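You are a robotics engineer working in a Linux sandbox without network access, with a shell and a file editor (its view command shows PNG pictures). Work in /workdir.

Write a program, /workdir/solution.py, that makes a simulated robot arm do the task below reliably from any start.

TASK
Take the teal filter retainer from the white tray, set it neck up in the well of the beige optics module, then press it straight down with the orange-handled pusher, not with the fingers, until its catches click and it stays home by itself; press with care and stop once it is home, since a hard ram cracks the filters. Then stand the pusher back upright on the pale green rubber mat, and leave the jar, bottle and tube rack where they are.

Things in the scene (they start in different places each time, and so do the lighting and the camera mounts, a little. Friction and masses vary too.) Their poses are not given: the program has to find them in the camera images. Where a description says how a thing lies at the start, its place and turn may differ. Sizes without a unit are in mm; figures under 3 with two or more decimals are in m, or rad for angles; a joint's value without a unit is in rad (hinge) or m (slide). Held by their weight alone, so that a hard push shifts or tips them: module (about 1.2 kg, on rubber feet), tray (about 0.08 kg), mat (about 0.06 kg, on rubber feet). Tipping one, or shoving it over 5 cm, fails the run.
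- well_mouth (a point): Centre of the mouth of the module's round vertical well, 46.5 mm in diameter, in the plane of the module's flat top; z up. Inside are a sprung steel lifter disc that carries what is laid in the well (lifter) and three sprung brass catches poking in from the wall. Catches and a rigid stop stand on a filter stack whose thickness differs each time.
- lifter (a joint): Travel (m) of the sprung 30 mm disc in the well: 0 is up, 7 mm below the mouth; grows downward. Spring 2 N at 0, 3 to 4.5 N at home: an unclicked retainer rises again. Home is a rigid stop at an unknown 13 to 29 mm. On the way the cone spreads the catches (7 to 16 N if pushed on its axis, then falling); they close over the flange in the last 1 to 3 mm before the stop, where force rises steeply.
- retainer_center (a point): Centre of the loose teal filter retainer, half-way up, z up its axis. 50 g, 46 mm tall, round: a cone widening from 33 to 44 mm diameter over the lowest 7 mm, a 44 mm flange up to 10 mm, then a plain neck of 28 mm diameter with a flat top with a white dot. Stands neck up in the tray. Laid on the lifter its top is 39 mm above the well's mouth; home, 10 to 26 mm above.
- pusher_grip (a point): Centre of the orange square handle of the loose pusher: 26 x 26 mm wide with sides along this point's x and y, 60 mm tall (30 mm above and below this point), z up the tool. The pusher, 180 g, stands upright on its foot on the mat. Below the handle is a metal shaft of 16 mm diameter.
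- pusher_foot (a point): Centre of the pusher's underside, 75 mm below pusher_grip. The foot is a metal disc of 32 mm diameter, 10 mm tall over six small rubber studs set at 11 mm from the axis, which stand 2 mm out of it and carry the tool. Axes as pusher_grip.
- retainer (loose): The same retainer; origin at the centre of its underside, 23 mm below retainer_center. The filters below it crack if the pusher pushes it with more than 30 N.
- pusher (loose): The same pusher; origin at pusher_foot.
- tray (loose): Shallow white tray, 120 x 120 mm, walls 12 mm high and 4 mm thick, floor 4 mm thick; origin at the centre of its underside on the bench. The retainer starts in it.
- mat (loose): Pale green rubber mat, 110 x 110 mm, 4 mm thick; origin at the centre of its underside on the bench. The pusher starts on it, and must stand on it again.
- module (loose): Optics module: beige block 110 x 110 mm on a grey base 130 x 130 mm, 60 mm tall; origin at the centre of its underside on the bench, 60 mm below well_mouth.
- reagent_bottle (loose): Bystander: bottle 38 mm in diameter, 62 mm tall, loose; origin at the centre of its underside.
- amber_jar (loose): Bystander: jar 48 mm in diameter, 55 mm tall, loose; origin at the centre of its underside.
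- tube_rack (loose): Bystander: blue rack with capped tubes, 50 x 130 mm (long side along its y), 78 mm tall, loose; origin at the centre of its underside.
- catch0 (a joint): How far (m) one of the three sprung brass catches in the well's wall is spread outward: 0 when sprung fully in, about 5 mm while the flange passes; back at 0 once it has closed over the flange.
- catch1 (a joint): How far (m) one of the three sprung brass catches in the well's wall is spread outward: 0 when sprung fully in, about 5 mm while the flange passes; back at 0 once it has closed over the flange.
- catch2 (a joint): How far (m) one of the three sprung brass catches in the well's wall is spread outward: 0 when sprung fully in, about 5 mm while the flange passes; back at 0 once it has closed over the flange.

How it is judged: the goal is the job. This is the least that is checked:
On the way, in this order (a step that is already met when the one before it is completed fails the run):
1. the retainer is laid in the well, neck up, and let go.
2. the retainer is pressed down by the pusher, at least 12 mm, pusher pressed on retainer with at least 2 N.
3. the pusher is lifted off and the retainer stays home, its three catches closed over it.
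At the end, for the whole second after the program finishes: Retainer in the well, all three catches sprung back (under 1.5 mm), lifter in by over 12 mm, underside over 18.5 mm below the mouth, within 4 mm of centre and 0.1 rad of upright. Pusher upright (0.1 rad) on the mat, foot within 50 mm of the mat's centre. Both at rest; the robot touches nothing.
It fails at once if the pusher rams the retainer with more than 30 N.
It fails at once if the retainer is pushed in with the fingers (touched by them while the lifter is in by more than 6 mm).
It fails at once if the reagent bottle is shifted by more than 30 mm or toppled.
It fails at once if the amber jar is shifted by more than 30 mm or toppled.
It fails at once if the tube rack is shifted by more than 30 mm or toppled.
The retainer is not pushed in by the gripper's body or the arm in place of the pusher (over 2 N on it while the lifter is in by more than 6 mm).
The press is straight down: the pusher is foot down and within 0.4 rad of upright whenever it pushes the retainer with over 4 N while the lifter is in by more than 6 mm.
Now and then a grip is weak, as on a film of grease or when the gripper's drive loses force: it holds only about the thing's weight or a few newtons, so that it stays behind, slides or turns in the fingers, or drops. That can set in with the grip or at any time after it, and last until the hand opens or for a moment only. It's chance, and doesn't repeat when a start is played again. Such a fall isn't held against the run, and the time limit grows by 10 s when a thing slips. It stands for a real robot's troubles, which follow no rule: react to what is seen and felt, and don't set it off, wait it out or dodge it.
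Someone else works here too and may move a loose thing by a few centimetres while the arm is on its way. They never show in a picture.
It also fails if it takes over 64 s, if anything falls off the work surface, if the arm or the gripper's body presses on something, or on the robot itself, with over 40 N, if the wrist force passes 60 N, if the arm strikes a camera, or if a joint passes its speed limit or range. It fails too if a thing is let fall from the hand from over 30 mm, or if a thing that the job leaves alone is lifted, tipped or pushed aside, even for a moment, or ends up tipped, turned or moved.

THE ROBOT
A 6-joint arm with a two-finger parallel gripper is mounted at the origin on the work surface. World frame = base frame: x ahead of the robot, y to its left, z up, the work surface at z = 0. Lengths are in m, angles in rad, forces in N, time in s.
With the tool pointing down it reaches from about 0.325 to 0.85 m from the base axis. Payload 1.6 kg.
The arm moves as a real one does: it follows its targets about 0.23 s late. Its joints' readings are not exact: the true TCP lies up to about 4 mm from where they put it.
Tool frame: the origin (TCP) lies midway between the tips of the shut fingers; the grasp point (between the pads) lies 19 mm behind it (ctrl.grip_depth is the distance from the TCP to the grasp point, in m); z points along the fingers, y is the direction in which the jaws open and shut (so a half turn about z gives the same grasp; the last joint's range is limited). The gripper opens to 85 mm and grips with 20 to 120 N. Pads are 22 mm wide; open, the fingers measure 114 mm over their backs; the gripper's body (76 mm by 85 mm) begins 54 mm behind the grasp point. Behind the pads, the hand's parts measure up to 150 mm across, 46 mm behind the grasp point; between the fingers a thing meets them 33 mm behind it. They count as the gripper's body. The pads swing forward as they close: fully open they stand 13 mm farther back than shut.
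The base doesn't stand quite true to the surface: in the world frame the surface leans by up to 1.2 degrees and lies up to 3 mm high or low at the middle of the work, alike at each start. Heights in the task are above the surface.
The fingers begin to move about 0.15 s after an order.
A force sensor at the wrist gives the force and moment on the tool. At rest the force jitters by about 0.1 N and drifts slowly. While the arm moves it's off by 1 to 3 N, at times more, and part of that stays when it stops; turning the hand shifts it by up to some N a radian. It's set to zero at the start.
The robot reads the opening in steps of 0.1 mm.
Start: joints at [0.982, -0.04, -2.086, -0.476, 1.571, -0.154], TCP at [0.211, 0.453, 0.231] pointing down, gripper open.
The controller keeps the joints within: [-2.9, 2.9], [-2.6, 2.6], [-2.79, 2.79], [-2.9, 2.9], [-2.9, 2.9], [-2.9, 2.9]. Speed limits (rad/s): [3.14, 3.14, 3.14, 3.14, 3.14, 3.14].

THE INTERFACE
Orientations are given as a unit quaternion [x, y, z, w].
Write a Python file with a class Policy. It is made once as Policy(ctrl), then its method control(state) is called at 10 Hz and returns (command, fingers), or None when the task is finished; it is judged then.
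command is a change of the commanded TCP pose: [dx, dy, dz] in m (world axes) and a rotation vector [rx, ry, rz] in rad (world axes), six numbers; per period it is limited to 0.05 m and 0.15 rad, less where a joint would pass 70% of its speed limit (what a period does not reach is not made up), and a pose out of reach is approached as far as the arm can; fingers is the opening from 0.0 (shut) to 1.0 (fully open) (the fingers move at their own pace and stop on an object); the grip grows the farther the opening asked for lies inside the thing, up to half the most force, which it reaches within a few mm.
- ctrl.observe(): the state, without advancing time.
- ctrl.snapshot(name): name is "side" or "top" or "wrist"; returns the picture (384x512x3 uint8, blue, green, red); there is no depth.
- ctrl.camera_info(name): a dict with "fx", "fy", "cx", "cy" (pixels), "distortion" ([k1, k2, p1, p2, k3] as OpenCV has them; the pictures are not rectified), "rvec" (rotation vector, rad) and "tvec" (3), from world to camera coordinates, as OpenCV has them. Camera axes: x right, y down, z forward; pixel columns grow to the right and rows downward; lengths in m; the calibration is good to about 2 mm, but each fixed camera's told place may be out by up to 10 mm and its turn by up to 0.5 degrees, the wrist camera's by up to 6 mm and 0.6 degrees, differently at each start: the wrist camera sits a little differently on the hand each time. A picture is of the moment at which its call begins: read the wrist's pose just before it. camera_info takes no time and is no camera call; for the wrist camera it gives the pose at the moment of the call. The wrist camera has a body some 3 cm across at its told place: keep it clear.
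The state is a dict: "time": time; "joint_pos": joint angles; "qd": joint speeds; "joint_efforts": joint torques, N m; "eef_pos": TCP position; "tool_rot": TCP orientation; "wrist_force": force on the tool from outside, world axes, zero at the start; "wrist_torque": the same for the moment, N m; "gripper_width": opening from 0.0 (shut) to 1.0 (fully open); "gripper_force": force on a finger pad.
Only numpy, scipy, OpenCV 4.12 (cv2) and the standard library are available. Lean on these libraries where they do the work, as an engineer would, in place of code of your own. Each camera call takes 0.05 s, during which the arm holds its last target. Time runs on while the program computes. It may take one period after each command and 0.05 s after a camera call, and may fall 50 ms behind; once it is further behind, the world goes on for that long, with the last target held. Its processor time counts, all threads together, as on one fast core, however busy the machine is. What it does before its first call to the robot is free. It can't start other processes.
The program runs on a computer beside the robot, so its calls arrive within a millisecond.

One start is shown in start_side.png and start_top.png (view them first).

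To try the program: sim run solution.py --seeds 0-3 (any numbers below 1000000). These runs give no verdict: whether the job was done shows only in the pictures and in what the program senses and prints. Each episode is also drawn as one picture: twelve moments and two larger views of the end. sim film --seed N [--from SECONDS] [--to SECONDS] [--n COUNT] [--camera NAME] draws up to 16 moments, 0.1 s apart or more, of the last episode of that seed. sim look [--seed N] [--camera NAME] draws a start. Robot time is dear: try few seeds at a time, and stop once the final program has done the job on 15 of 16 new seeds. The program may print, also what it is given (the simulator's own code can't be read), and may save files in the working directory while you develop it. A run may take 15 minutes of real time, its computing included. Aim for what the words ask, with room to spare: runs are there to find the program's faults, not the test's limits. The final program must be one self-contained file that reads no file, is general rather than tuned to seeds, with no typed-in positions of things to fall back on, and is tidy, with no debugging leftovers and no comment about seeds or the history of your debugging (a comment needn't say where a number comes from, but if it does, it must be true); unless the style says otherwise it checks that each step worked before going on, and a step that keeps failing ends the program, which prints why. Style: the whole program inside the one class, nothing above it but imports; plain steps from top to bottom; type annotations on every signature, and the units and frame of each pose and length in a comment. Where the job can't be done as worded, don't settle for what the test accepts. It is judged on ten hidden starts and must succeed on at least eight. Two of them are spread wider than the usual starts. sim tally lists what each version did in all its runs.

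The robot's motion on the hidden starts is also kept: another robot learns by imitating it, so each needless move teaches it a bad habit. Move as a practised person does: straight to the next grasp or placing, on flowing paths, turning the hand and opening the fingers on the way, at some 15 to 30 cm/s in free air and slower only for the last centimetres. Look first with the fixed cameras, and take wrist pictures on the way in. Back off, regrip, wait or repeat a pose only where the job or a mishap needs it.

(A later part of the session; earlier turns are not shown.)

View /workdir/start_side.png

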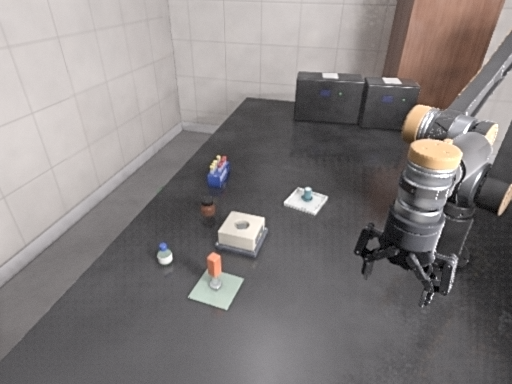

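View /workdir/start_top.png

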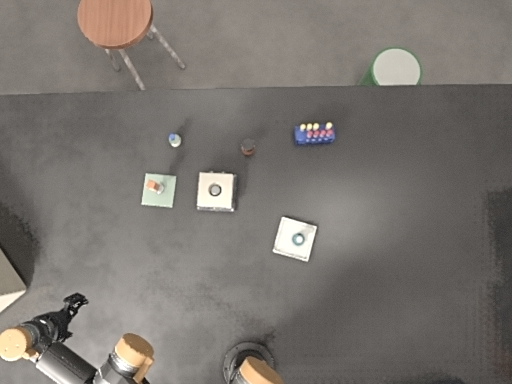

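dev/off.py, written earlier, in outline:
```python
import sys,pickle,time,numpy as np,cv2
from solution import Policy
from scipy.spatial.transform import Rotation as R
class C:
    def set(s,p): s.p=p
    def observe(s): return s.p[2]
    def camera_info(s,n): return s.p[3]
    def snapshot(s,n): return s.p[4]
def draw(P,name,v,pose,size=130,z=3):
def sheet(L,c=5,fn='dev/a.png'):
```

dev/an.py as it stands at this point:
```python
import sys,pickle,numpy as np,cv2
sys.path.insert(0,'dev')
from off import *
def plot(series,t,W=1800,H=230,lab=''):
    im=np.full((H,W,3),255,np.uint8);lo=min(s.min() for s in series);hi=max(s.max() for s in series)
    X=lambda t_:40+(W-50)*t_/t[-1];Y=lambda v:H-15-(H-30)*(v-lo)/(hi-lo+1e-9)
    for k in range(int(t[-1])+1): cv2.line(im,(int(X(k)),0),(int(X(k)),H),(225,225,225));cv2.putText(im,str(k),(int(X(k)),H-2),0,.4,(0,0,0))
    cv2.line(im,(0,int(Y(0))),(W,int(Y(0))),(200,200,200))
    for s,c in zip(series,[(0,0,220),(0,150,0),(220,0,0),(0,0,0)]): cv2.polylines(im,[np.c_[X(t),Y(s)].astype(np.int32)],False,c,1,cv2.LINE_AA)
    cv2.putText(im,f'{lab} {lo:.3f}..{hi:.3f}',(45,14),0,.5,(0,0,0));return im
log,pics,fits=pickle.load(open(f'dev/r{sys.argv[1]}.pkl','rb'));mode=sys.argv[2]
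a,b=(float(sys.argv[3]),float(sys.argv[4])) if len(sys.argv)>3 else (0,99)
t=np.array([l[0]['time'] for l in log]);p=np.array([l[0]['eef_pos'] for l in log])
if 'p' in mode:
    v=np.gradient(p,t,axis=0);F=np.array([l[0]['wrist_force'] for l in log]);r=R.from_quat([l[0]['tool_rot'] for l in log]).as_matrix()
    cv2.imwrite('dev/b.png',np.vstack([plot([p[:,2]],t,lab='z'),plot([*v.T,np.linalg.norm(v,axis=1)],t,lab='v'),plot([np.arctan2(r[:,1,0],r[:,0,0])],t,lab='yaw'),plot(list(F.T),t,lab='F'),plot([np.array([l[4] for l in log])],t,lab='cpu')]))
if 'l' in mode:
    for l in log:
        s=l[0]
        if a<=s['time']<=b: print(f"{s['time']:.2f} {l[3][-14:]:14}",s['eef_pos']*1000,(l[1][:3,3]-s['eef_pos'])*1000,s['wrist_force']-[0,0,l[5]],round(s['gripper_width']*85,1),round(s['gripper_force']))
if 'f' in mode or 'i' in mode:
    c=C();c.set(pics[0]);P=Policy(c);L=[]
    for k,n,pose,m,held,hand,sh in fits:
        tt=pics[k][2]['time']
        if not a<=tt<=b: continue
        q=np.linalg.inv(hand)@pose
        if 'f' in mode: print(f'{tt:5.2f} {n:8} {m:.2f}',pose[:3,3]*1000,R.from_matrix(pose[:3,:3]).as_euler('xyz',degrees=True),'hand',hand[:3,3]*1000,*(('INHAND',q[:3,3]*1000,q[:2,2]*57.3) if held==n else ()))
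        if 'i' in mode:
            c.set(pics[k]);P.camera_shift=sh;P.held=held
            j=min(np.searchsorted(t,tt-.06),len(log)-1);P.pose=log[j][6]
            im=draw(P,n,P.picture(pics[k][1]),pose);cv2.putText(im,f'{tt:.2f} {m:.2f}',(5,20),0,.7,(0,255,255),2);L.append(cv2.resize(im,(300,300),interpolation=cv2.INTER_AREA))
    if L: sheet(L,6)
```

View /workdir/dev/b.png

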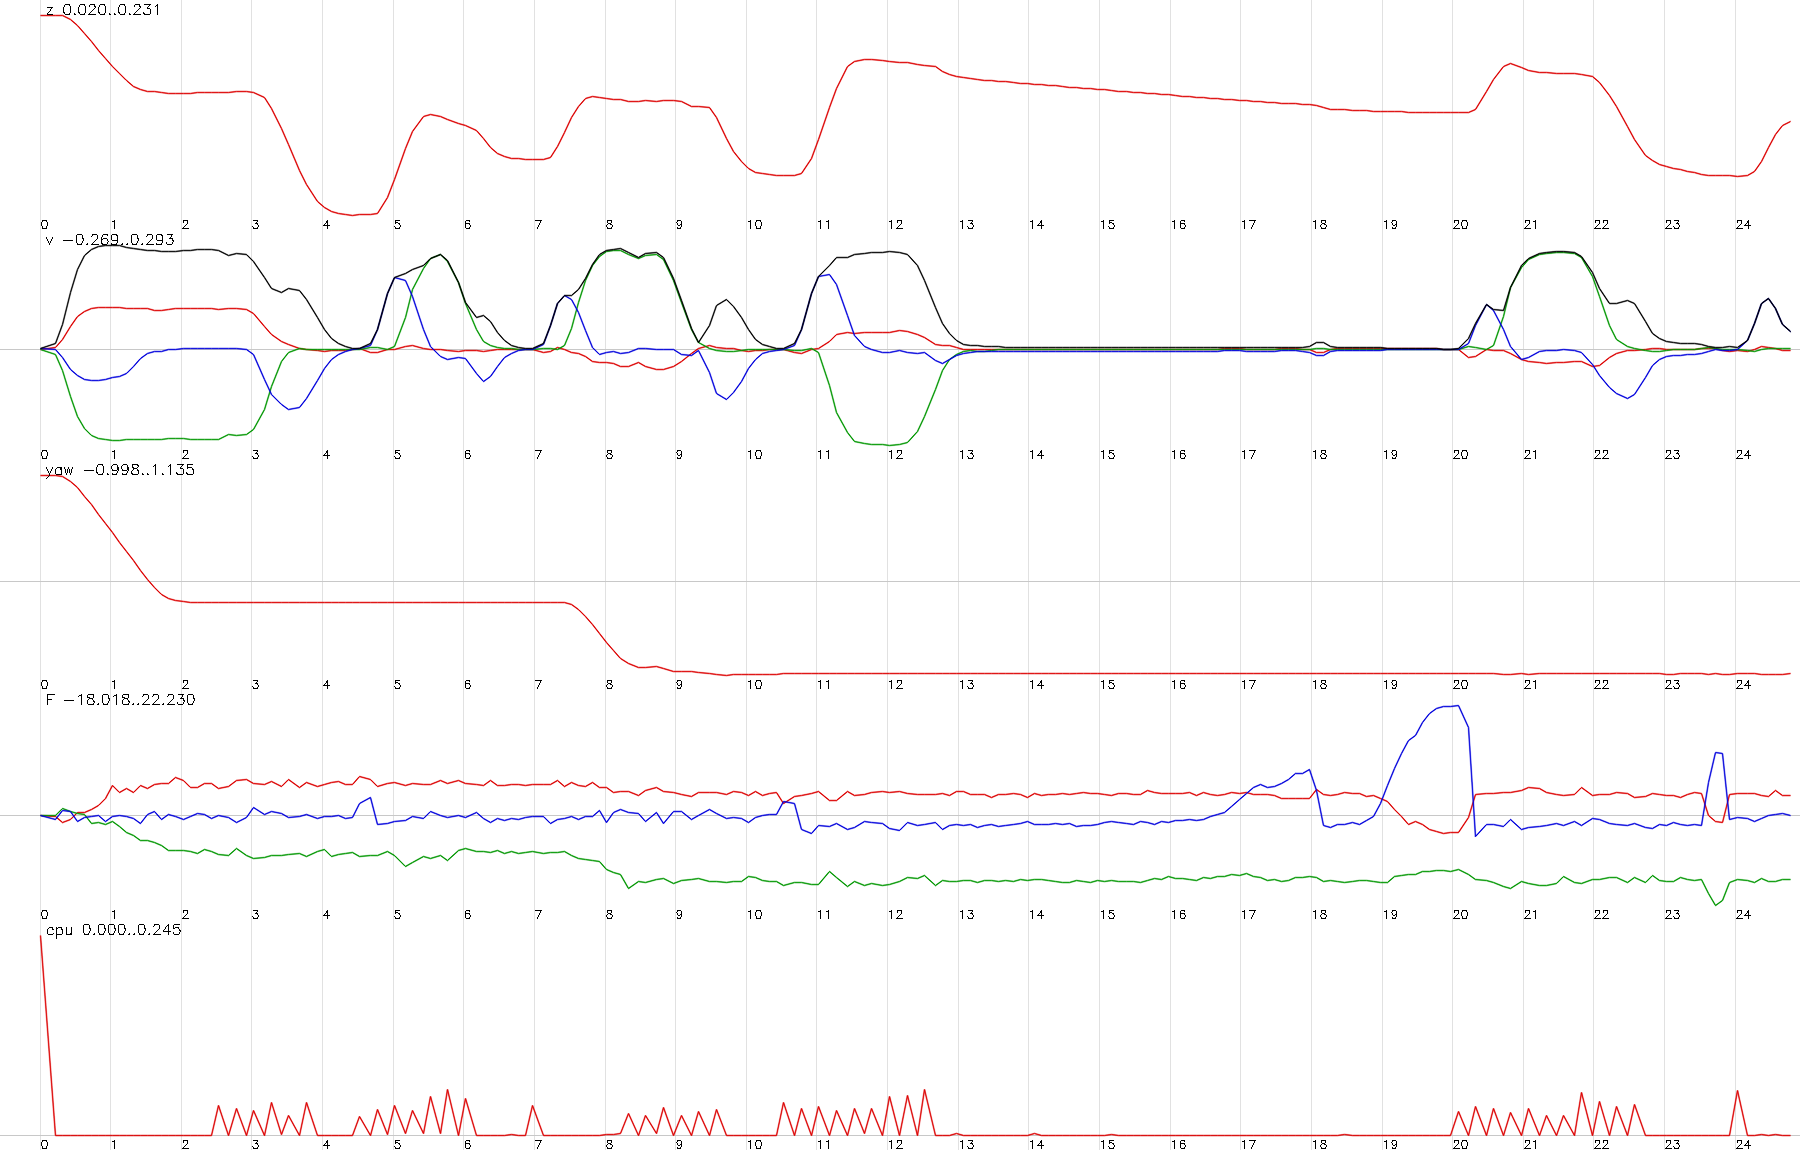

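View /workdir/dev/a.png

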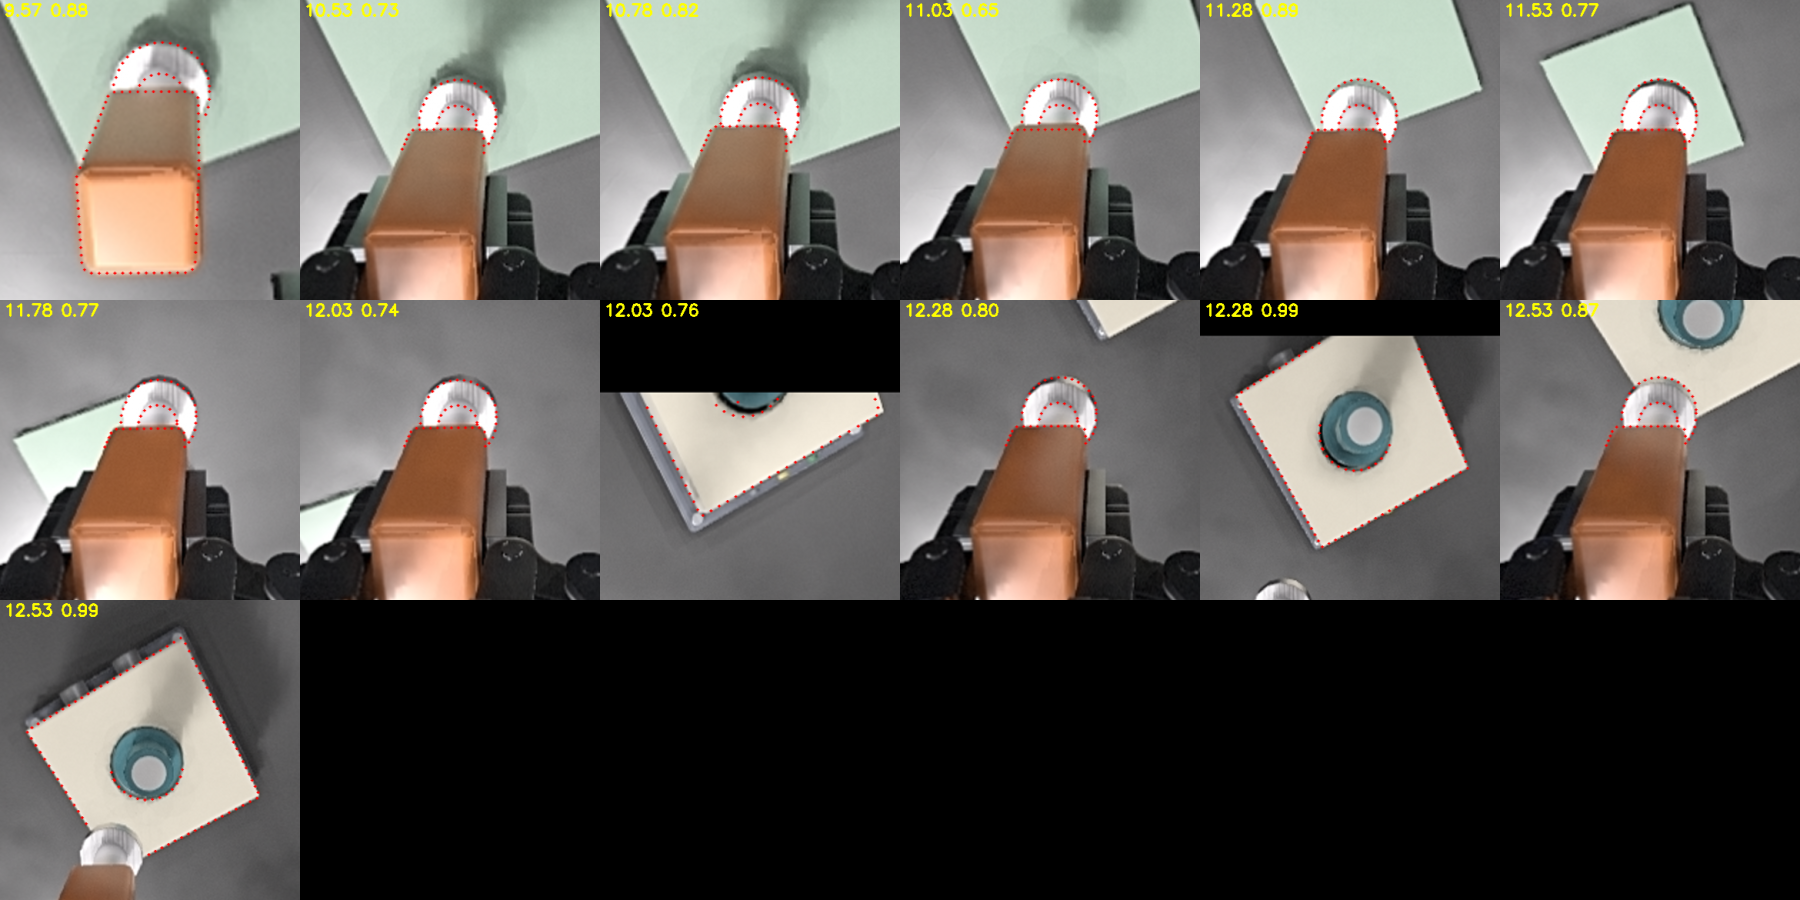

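```bash
cd /workdir; python3 dev/an.py 1 f 3 13 ; python3 dev/an.py 1 l 13.5 21 | awk 'NR%2'; sed -i 's/L.append(cv2.resize(im,(300,300),interpolation=cv2.INTER_AREA))/L.append(im)/; s/sheet(L,6)/sheet(L,5)/' dev/an.py;  python3 dev/an.py 0 i 6 10.6; cp dev/a.png dev/b.png; python3 dev/an.py 1 i 6.2 11.8;python3 -c "
import cv2,numpy as np
cv2.imwrite('dev/a.png',np.vstack([cv2.imread('dev/b.png'),cv2.imread('dev/a.png')]))"
```

View /workdir/dev/a.png

```text
 3.02 retainer 0.91 [ 601.8 -255.8   -2.8] [ 0.3 -0.1 -0.5] hand [ 558.9 -176.1  149.4]
 3.27 retainer 0.98 [ 601.5 -255.7   -2.8] [ 0.2 -0.1  4. ] hand [ 587.4 -229.1  141.7]
 3.52 retainer 0.94 [ 601.2 -255.8   -3.3] [ 0.3 -0.2  2. ] hand [ 599.2 -253.1  105.9]
 3.77 retainer 0.90 [ 601.1 -255.9   -3.3] [ 0.4 -0.3  1.4] hand [ 602.6 -255.1   61.8]
 4.62 retainer 0.89 [ 602.6 -252.    -2. ] [-0.  -0.2  3.1] hand [ 600.6 -256.5   20. ]
 4.87 retainer 0.88 [ 600.3 -255.    -2.1] [-0.1 -1.6  3.1] hand [ 599.3 -255.1   21.3] INHAND [ 1.  -0.3 23.4] [-1.7  0.3]
 5.12 retainer 0.96 [ 599.9 -254.7   33.7] [ 0.1 -1.4  3.1] hand [ 599.  -254.9   57. ] INHAND [ 1.  -0.3 23.3] [-1.6  0.3]
 5.37 retainer 0.92 [ 601.8 -238.2   83.3] [-0.  -0.4  2.8] hand [ 601.2 -238.3  106.6] INHAND [ 1.1 -0.4 23.3] [-1.7  0.4]
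 5.62 retainer 0.91 [ 608.5 -182.5  102.4] [-0.1 -0.4  2.9] hand [ 607.7 -182.6  125.5] INHAND [ 1.4 -0.4 23.1] [-1.8  0.4]
 5.87 retainer 0.94 [ 613.6 -114.1   99.4] [0.2 0.1 2.9] hand [ 613.4 -114.6  123. ] INHAND [ 0.9 -0.7 23.5] [-1.6  0.7]
 6.12 retainer 0.94 [620.1 -44.8  96.9] [0.2 0.1 2.9] hand [620.  -45.3 120.7] INHAND [ 0.7 -0.8 23.7] [-1.5  0.8]
 6.12 module   0.96 [634.4  49.1   1.4] [ 0.2 -0.1 26.4] hand [620.  -45.3 120.7]
 6.37 retainer 0.92 [626.8  18.1  93.8] [ 0.1 -0.2  3.1] hand [626.3  17.9 117.1] INHAND [ 1.2 -0.5 23.2] [-1.7  0.7]
 6.37 module   0.98 [634.5  49.5   0.8] [ 0.4 -0.2 26.3] hand [626.3  17.9 117.1]
 7.32 retainer 0.71 [636.   47.   52.5] [ 0.2 -0.1  4.4] hand [634.4  50.9  80. ]
 8.87 pusher   0.86 [534.9 331.4  -1.5] [-0.  -0.2 67.5] hand [556.5 274.3 142.1]
 9.12 pusher   0.69 [535.8 329.5  -1.4] [-0.2 -0.2 71.7] hand [539.2 319.9 141.8]
 9.37 pusher   0.66 [536.3 329.    1.1] [-0.5  0.2 80.9] hand [534.6 330.3 135.4]
 9.62 pusher   0.59 [537.  328.3   2.7] [ 0.1  0.6 78.5] hand [535.3 329.7 134.4]
 9.87 pusher   0.74 [536.6 326.7   0.6] [ 0.1 -0.2 63.4] hand [537.6 331.2 127.9]
10.12 pusher   0.82 [535.6 328.3  -1.3] [ 0.  -0.4 58.7] hand [537.5 329.2  99.5]
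10.37 pusher   0.75 [536.1 329.1  -1.7] [ 0.  -0.6 57.4] hand [535.8 327.1 108.9]
10.62 pusher   0.77 [536.9 328.5  -1. ] [-0.  -0.5 59.7] hand [535.9 328.  128.1]
10.87 pusher   0.77 [536.9 328.3  -0.2] [-0.1 -0.5 59. ] hand [536.4 329.6 104.7]
11.72 pusher   0.82 [537.2 329.    0.9] [ 0.1  0.  55.2] hand [536.7 327.8  66.7]
11.97 pusher   0.82 [534.6 326.6   3.4] [ 0.8  0.3 55.1] hand [535.2 326.9  68.1] INHAND [-0.3  0.2 64.7] [0.8 0.1]
12.22 pusher   0.74 [535.8 326.1  40. ] [ 1.   0.1 55. ] hand [536.4 326.2 104.4] INHAND [-0.4  0.  64.5] [1.  0.2]
12.47 pusher   0.76 [543.9 307.5  93.3] [ 0.6 -0.2 55.1] hand [543.7 307.9 157.5] INHAND [-0.4  0.  64.1] [1.2 0.4]
12.72 pusher   0.79 [564.5 253.5 118.1] [-0.7 -0.6 55. ] hand [564.4 253.8 184.1] INHAND [-1.   0.  66.1] [0.4 0.7]
12.72 module   0.95 [634.5  49.   -0.7] [ 0.1 -0.1 26. ] hand [564.4 253.8 184.1]
12.97 pusher   0.84 [586.2 188.1 120.4] [-0.  -0.2 55. ] hand [585.9 188.9 185.3] INHAND [-0.4 -0.1 64.8] [0.9 0.7]
12.97 module   1.00 [634.1  49.   -1.3] [ 0.  -0.  26.3] hand [585.9 188.9 185.3]
13.62 ess_home/lower [631.4  55.1 178.5] [  3.8  -9.2 -11.6] [-8.   1.2 -0.6] 25.2 60
13.82 ess_home/press [633.9  49.3 171.4] [ 1.4 -3.5 -5. ] [-7.1  1.3 -1.1] 25.2 60
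14.02 ess_home/press [635.4  48.5 168.8] [-0.1 -2.6 -3.6] [-7.6  1.6 -0.7] 25.2 60
14.22 ess_home/press [635.6  47.8 167.1] [-0.3 -1.9 -3.2] [-7.4  1.8 -0.6] 25.2 60
14.42 ess_home/press [635.3  46.9 165.4] [ 0.  -1.  -2.7] [-8.2  1.8 -0.8] 25.2 60
14.62 ess_home/press [635.2  46.6 164. ] [ 0.1 -0.7 -2.5] [-7.8  2.1 -0.6] 25.2 60
14.82 ess_home/press [635.1  46.5 162.8] [ 0.2 -0.7 -2.4] [-7.7  1.6 -0.4] 25.2 60
15.02 ess_home/press [635.1  46.5 161.6] [ 0.2 -0.7 -2.4] [-7.7  1.2 -0.2] 25.2 60
15.22 ess_home/press [635.1  46.5 160.4] [ 0.2 -0.7 -2.4] [-7.9  1.8 -0.6] 25.2 60
15.42 ess_home/press [635.1  46.5 159.2] [ 0.2 -0.7 -2.4] [-7.4  1.6 -0.3] 25.2 60
15.62 ess_home/press [635.1  46.5 158. ] [ 0.2 -0.7 -2.4] [-7.8  1.5 -0.5] 25.2 60
15.82 ess_home/press [635.1  46.5 156.8] [ 0.2 -0.7 -2.4] [-7.8  1.9 -0.7] 25.2 60
16.02 ess_home/press [635.1  46.5 155.6] [ 0.2 -0.7 -2.4] [-8.   1.8  0.1] 25.2 60
16.22 ess_home/press [635.1  46.5 154.4] [ 0.2 -0.7 -2.4] [-7.9  1.5  0.2] 25.2 60
16.42 ess_home/press [635.2  46.5 153.2] [ 0.1 -0.7 -2.5] [-7.6  1.9  0.1] 25.2 60
16.62 ess_home/press [635.2  46.5 152. ] [ 0.1 -0.7 -2.4] [-7.5  2.3  0.5] 25.2 60
16.82 ess_home/press [635.2  46.5 150.8] [ 0.1 -0.7 -2.4] [-8.1  1.9  0.6] 25.2 60
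17.02 ess_home/press [635.2  46.5 149.6] [ 0.1 -0.7 -2.4] [-7.7  1.8  0.4] 25.2 60
17.22 ess_home/press [635.2  46.5 148.4] [ 0.1 -0.7 -2.5] [-7.7  2.2  0.9] 25.2 60
17.42 ess_home/press [635.4  46.5 147.6] [-0.1 -0.7 -2.9] [-7.9  2.8  2.8] 25.2 60
17.62 ess_home/press [635.4  46.5 146.5] [-0.1 -0.7 -3. ] [-8.4  2.8  2.6] 25.2 60
17.82 ess_home/press [635.6  46.5 145.5] [-0.3 -0.6 -3.1] [-8.   2.2  6.1] 25.2 60
18.02 ess_home/press [635.8  46.5 144.6] [-0.5 -0.6 -3.5] [-8.1  2.1  8. ] 25.2 61
18.22 ess_home/press [636.   46.4 143.7] [-0.7 -0.6 -3.7] [-7.9  1.6  9.2] 25.2 61
18.42 ess_home/press [636.1  46.4 142.7] [-0.8 -0.5 -3.9] [-8.4  1.5  9.5] 25.2 61
18.62 ess_home/press [636.2  46.4 141.6] [-0.9 -0.5 -4.1] [-7.7  1.9  9.5] 25.2 61
18.82 ess_home/press [634.6  46.3 138. ] [ 0.7 -0.5 -1.6] [-7.7  1.4  0.7] 25.2 60
19.02 ess_home/press [634.5  46.5 136.6] [ 0.8 -0.6 -1.5] [-7.6  1.5 -0.4] 25.2 60
19.22 ess_home/press [634.9  46.5 136. ] [ 0.4 -0.6 -2.1] [-7.5  1.2 -0.2] 25.2 60
19.42 ess_home/press [635.2  46.4 135.3] [ 0.1 -0.6 -2.5] [-7.8  1.6  0.9] 25.2 60
19.62 ess_home/press [635.6  46.4 134.7] [-0.3 -0.6 -3.1] [-9.   1.9  4.6] 25.2 60
19.82 ess_home/press [636.2  46.4 134.4] [-0.9 -0.5 -4.1] [-10.    1.5   9.5] 25.2 61
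20.02 ess_home/press [636.8  46.4 134.3] [-1.5 -0.5 -4.8] [-11.5   1.6  13.9] 25.2 61
20.22 ess_home/press [637.3  46.3 134.2] [-2.  -0.4 -5.3] [-13.2   2.   17.9] 25.3 62
20.42 ess_home/press [637.7  46.3 134.1] [-2.4 -0.4 -5.5] [-13.9   2.1  20.2] 25.3 62
20.62 ess_home/press [637.9  46.2 134. ] [-2.6 -0.4 -5.5] [-15.    1.6  22.3] 25.3 63
20.82 ess_home/press [638.   46.2 134. ] [-2.7 -0.3 -5.5] [-15.    1.5  22.7] 25.3 63
```

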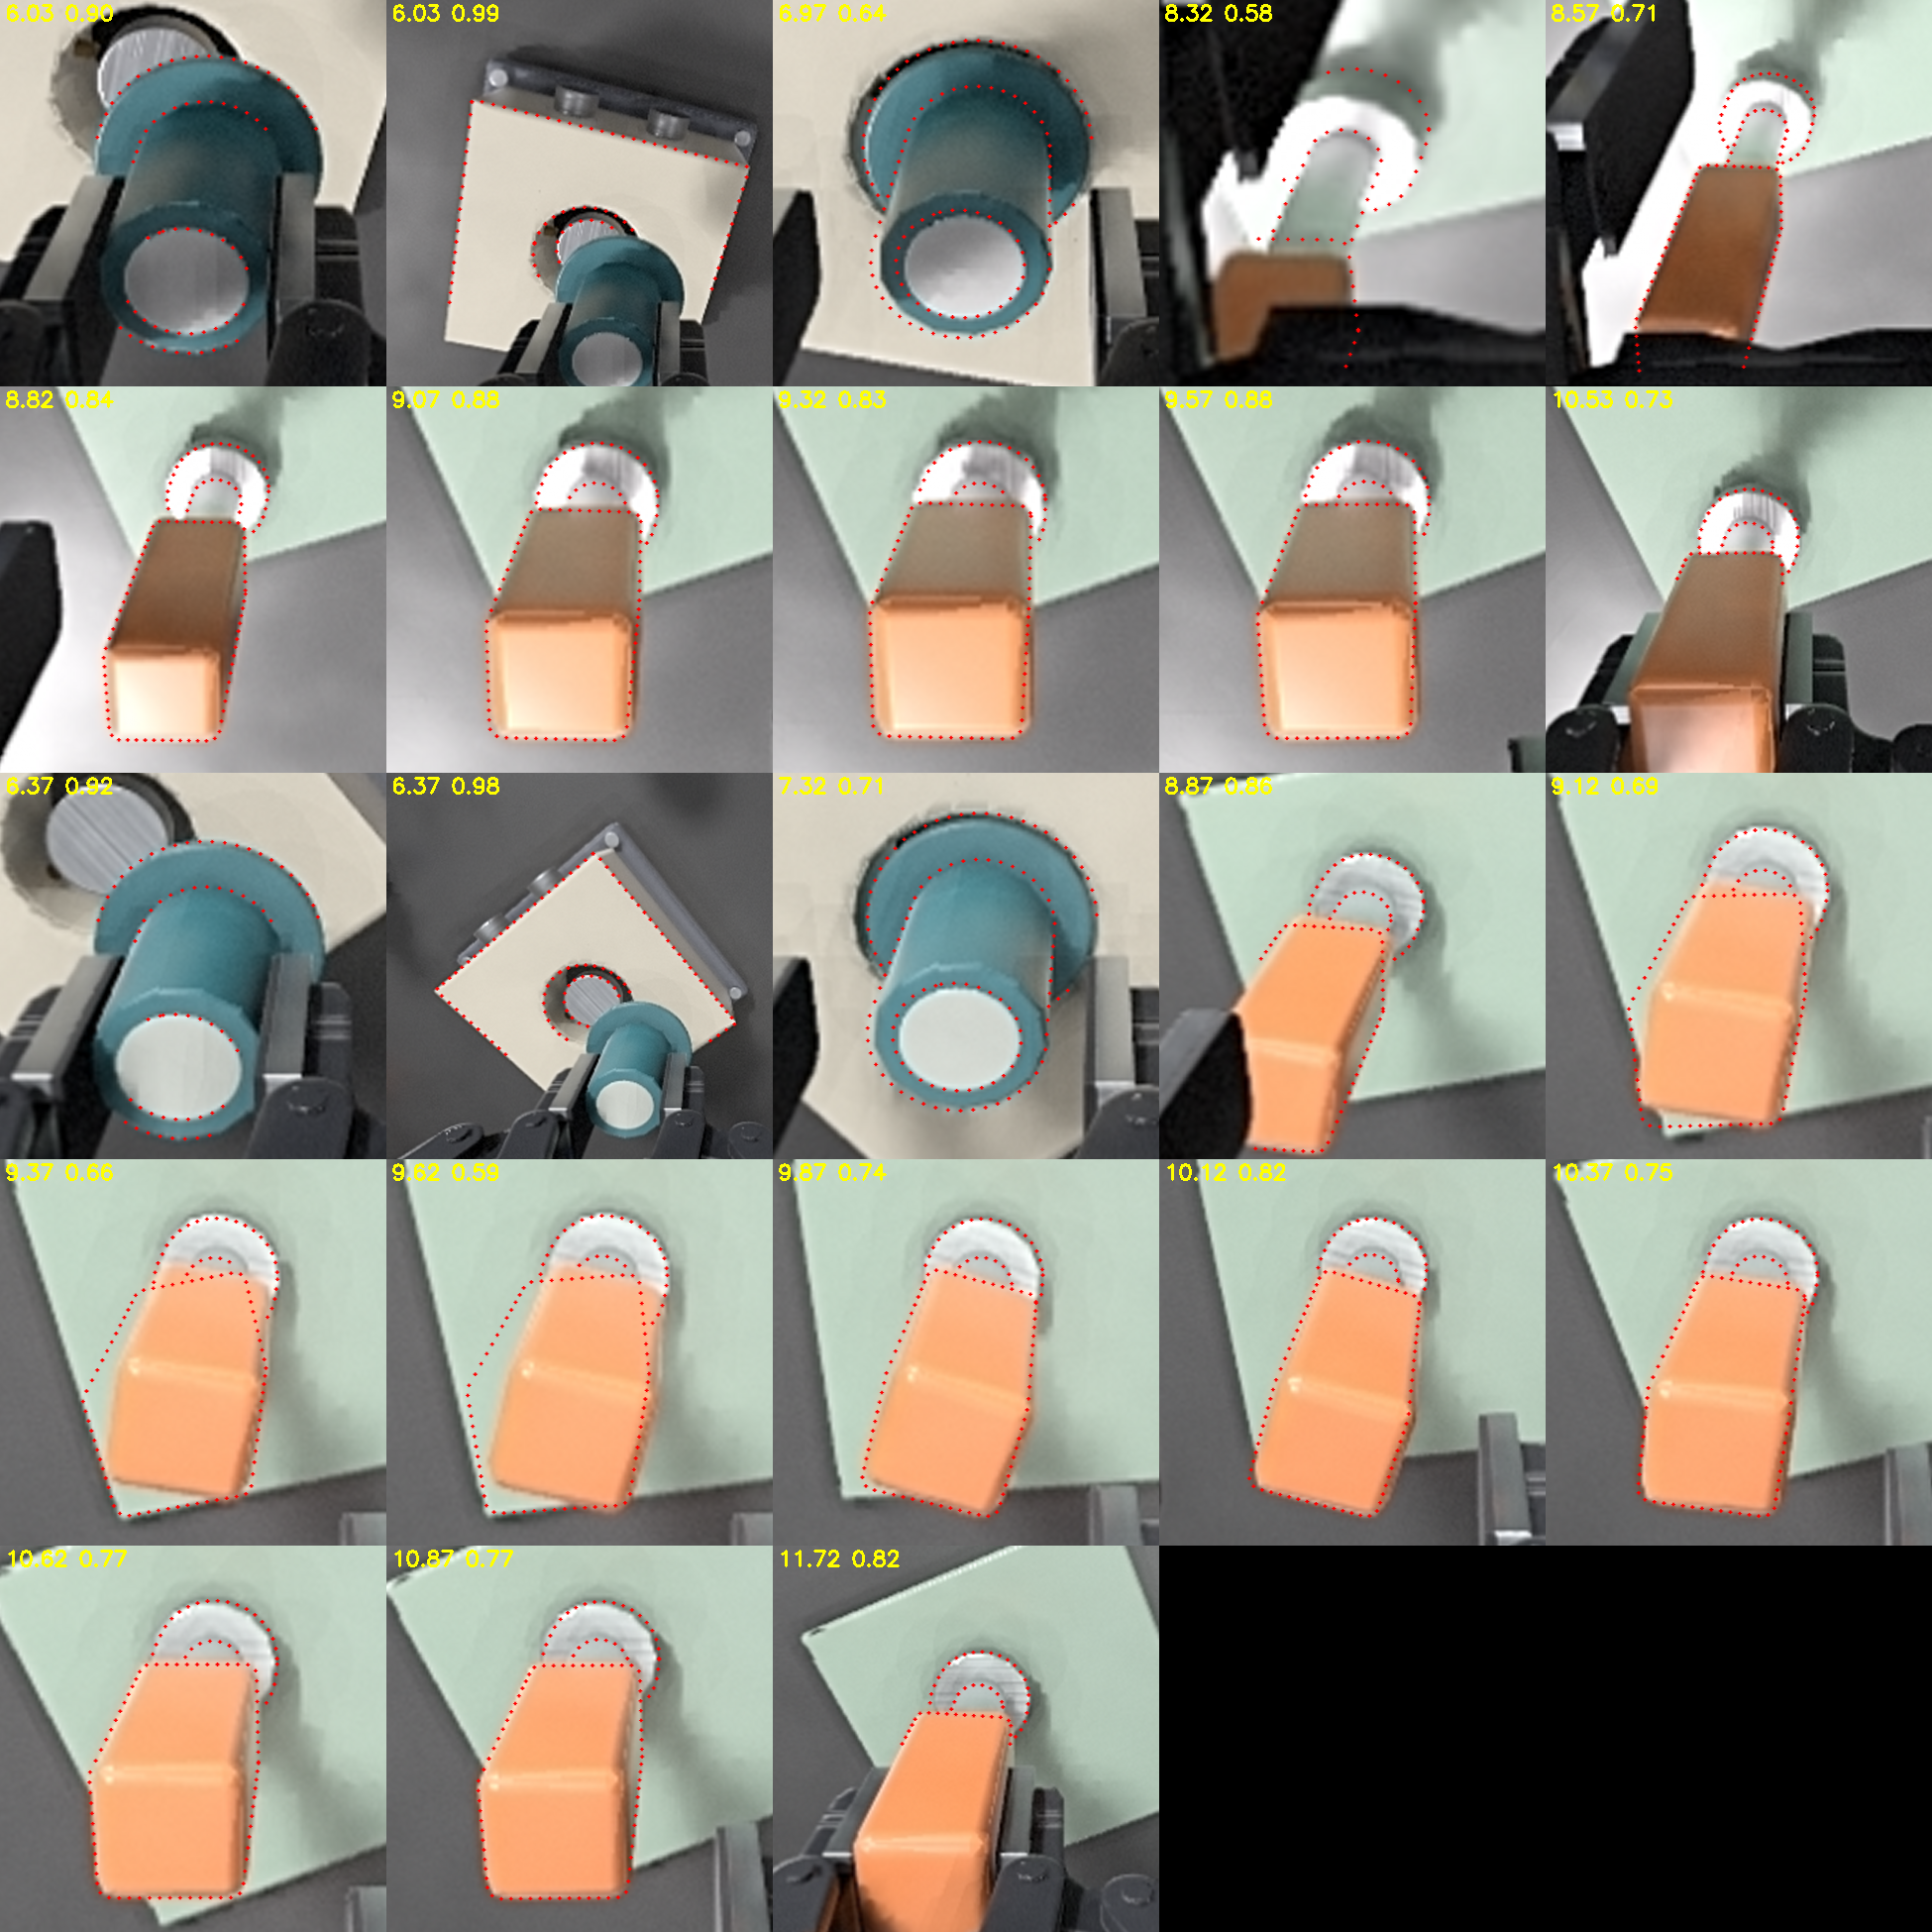

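```bash
cd /workdir; cat > dev/m1.py <<'E'
import sys;sys.path.insert(0,'dev')
from off import *
L=[]
for r in (0,1):
    log,pics,fits=pickle.load(open(f'dev/r{r}.pkl','rb'));c=C();c.set(pics[0]);P=Policy(c)
    P.shapes['cap']=[P.shapes['retainer'][0],P.shapes['retainer'][1][:36]]
    for k,p in enumerate(pics):
        t=p[2]['time']
        mod=[f for f in fits if f[1]=='module' and f[0]<=k]
        if not mod or not (6.9<t<7.9 or 12.2<t<13.6 or 20.6<t<21.7): continue
        P.camera_shift=[f for f in fits if f[0]<=k][-1][6];c.set(p);v=P.picture('wrist');m=mod[-1][2]
        best=None
        for z in np.arange(20,58,2)/1000:
            g=m.copy();g[2,3]+=z;g=P.best_guess('cap',v,[g],[])
            if g is None: continue
            q,mm=P.fit('cap',v,g,g,np.array([.01,.01,.01,.01,.01,.01]),[])
            if best is None or mm>best[1]:best=(q,mm)
        if best: print(r,round(t,2),(best[0]-m)[:3,3]*1000,round(best[1],2));im=draw(P,'retainer',v,best[0]);cv2.putText(im,f'{r} {t:.2f}',(5,20),0,.7,(0,255,255),2);L.append(im)
sheet(L,5)
E
python3 dev/m1.py; python3 dev/an.py 0 l 5.9 7.2
```

View /workdir/dev/a.png

```text
0 6.97 [-3.2 -1.6 46.8] 0.94
0 12.28 [-0.8 -2.7 51.1] 0.7
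0 12.53 [-0.9 -1.4 46.7] 0.77
0 20.82 [-2.2  0.5 21.9] 1.0
0 21.07 [-1.1 -1.3 27. ] 0.89
0 21.32 [-1.3 -2.6 23.1] 0.94
1 7.32 [-3.8 -0.3 44.7] 0.96
1 12.97 [-0.8 -5.3 41.8] 0.89
1 13.22 [-2.2 -2.4 38.8] 0.89
1 13.47 [-3.   0.4 40.6] 0.85
1 20.92 [ 4.9  0.8 16.2] 0.54
1 21.17 [ 2.4 -2.9 18.9] 0.52
1 21.42 [ 4.7 -8.7 66.6] 0.61
1 21.67 [-2.1 -0.4 23.4] 0.97
5.92 in_well/travel [529.2 -80.4 116.5] [ -1.5  36.5 -13.1] [ 7.  -7.1  0.2] 26.0 59
6.03 in_well/travel [528.7 -65.  114.6] [ -1.2  18.3 -28.5] [ 6.4 -6.7 -0.2] 26.0 59
6.17 _in_well/lower [528.6 -51.1 109.3] [ -1.2   5.1 -28.2] [ 6.1 -7.3  0.9] 26.0 59
6.28 _in_well/lower [528.2 -47.9 100.3] [ -0.9   2.1 -22.2] [ 5.9 -7.3 -0.4] 26.0 59
6.38 _in_well/lower [527.5 -46.6  91.1] [ -0.2   0.8 -13. ] [ 6.9 -7.5 -1.1] 26.0 59
6.47 _in_well/lower [527.2 -46.   84.8] [ 0.1  0.  -6.7] [ 6.  -7.1 -0.4] 26.0 59
6.58 _in_well/lower [527.1 -45.6  81.4] [ 0.3 -0.5 -3.4] [ 6.1 -7.6 -0.8] 26.0 59
6.67 n_well/release [527.2 -45.5  79.9] [ 0.2 -0.6 -1.8] [ 6.3 -7.3 -0.3] 26.0 59
6.78 n_well/release [527.3 -45.5  79.2] [ 0.2 -0.7 -1.2] [ 6.3 -7.6 -0.6] 26.0 59
6.88 n_well/release [527.3 -45.5  79. ] [ 0.1 -0.7 -0.9] [ 6.1 -7.5 -0.1] 31.9 0
6.97 pick_up/travel [527.4 -45.5  78.9] [ 0.1 -0.6  9.7] [ 6.1 -7.2 -0. ] 46.6 0
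7.12 pick_up/travel [527.3 -45.5  78.8] [ 0.1 -0.7 30.8] [ 6.3 -7.6  0. ] 60.0 0
```

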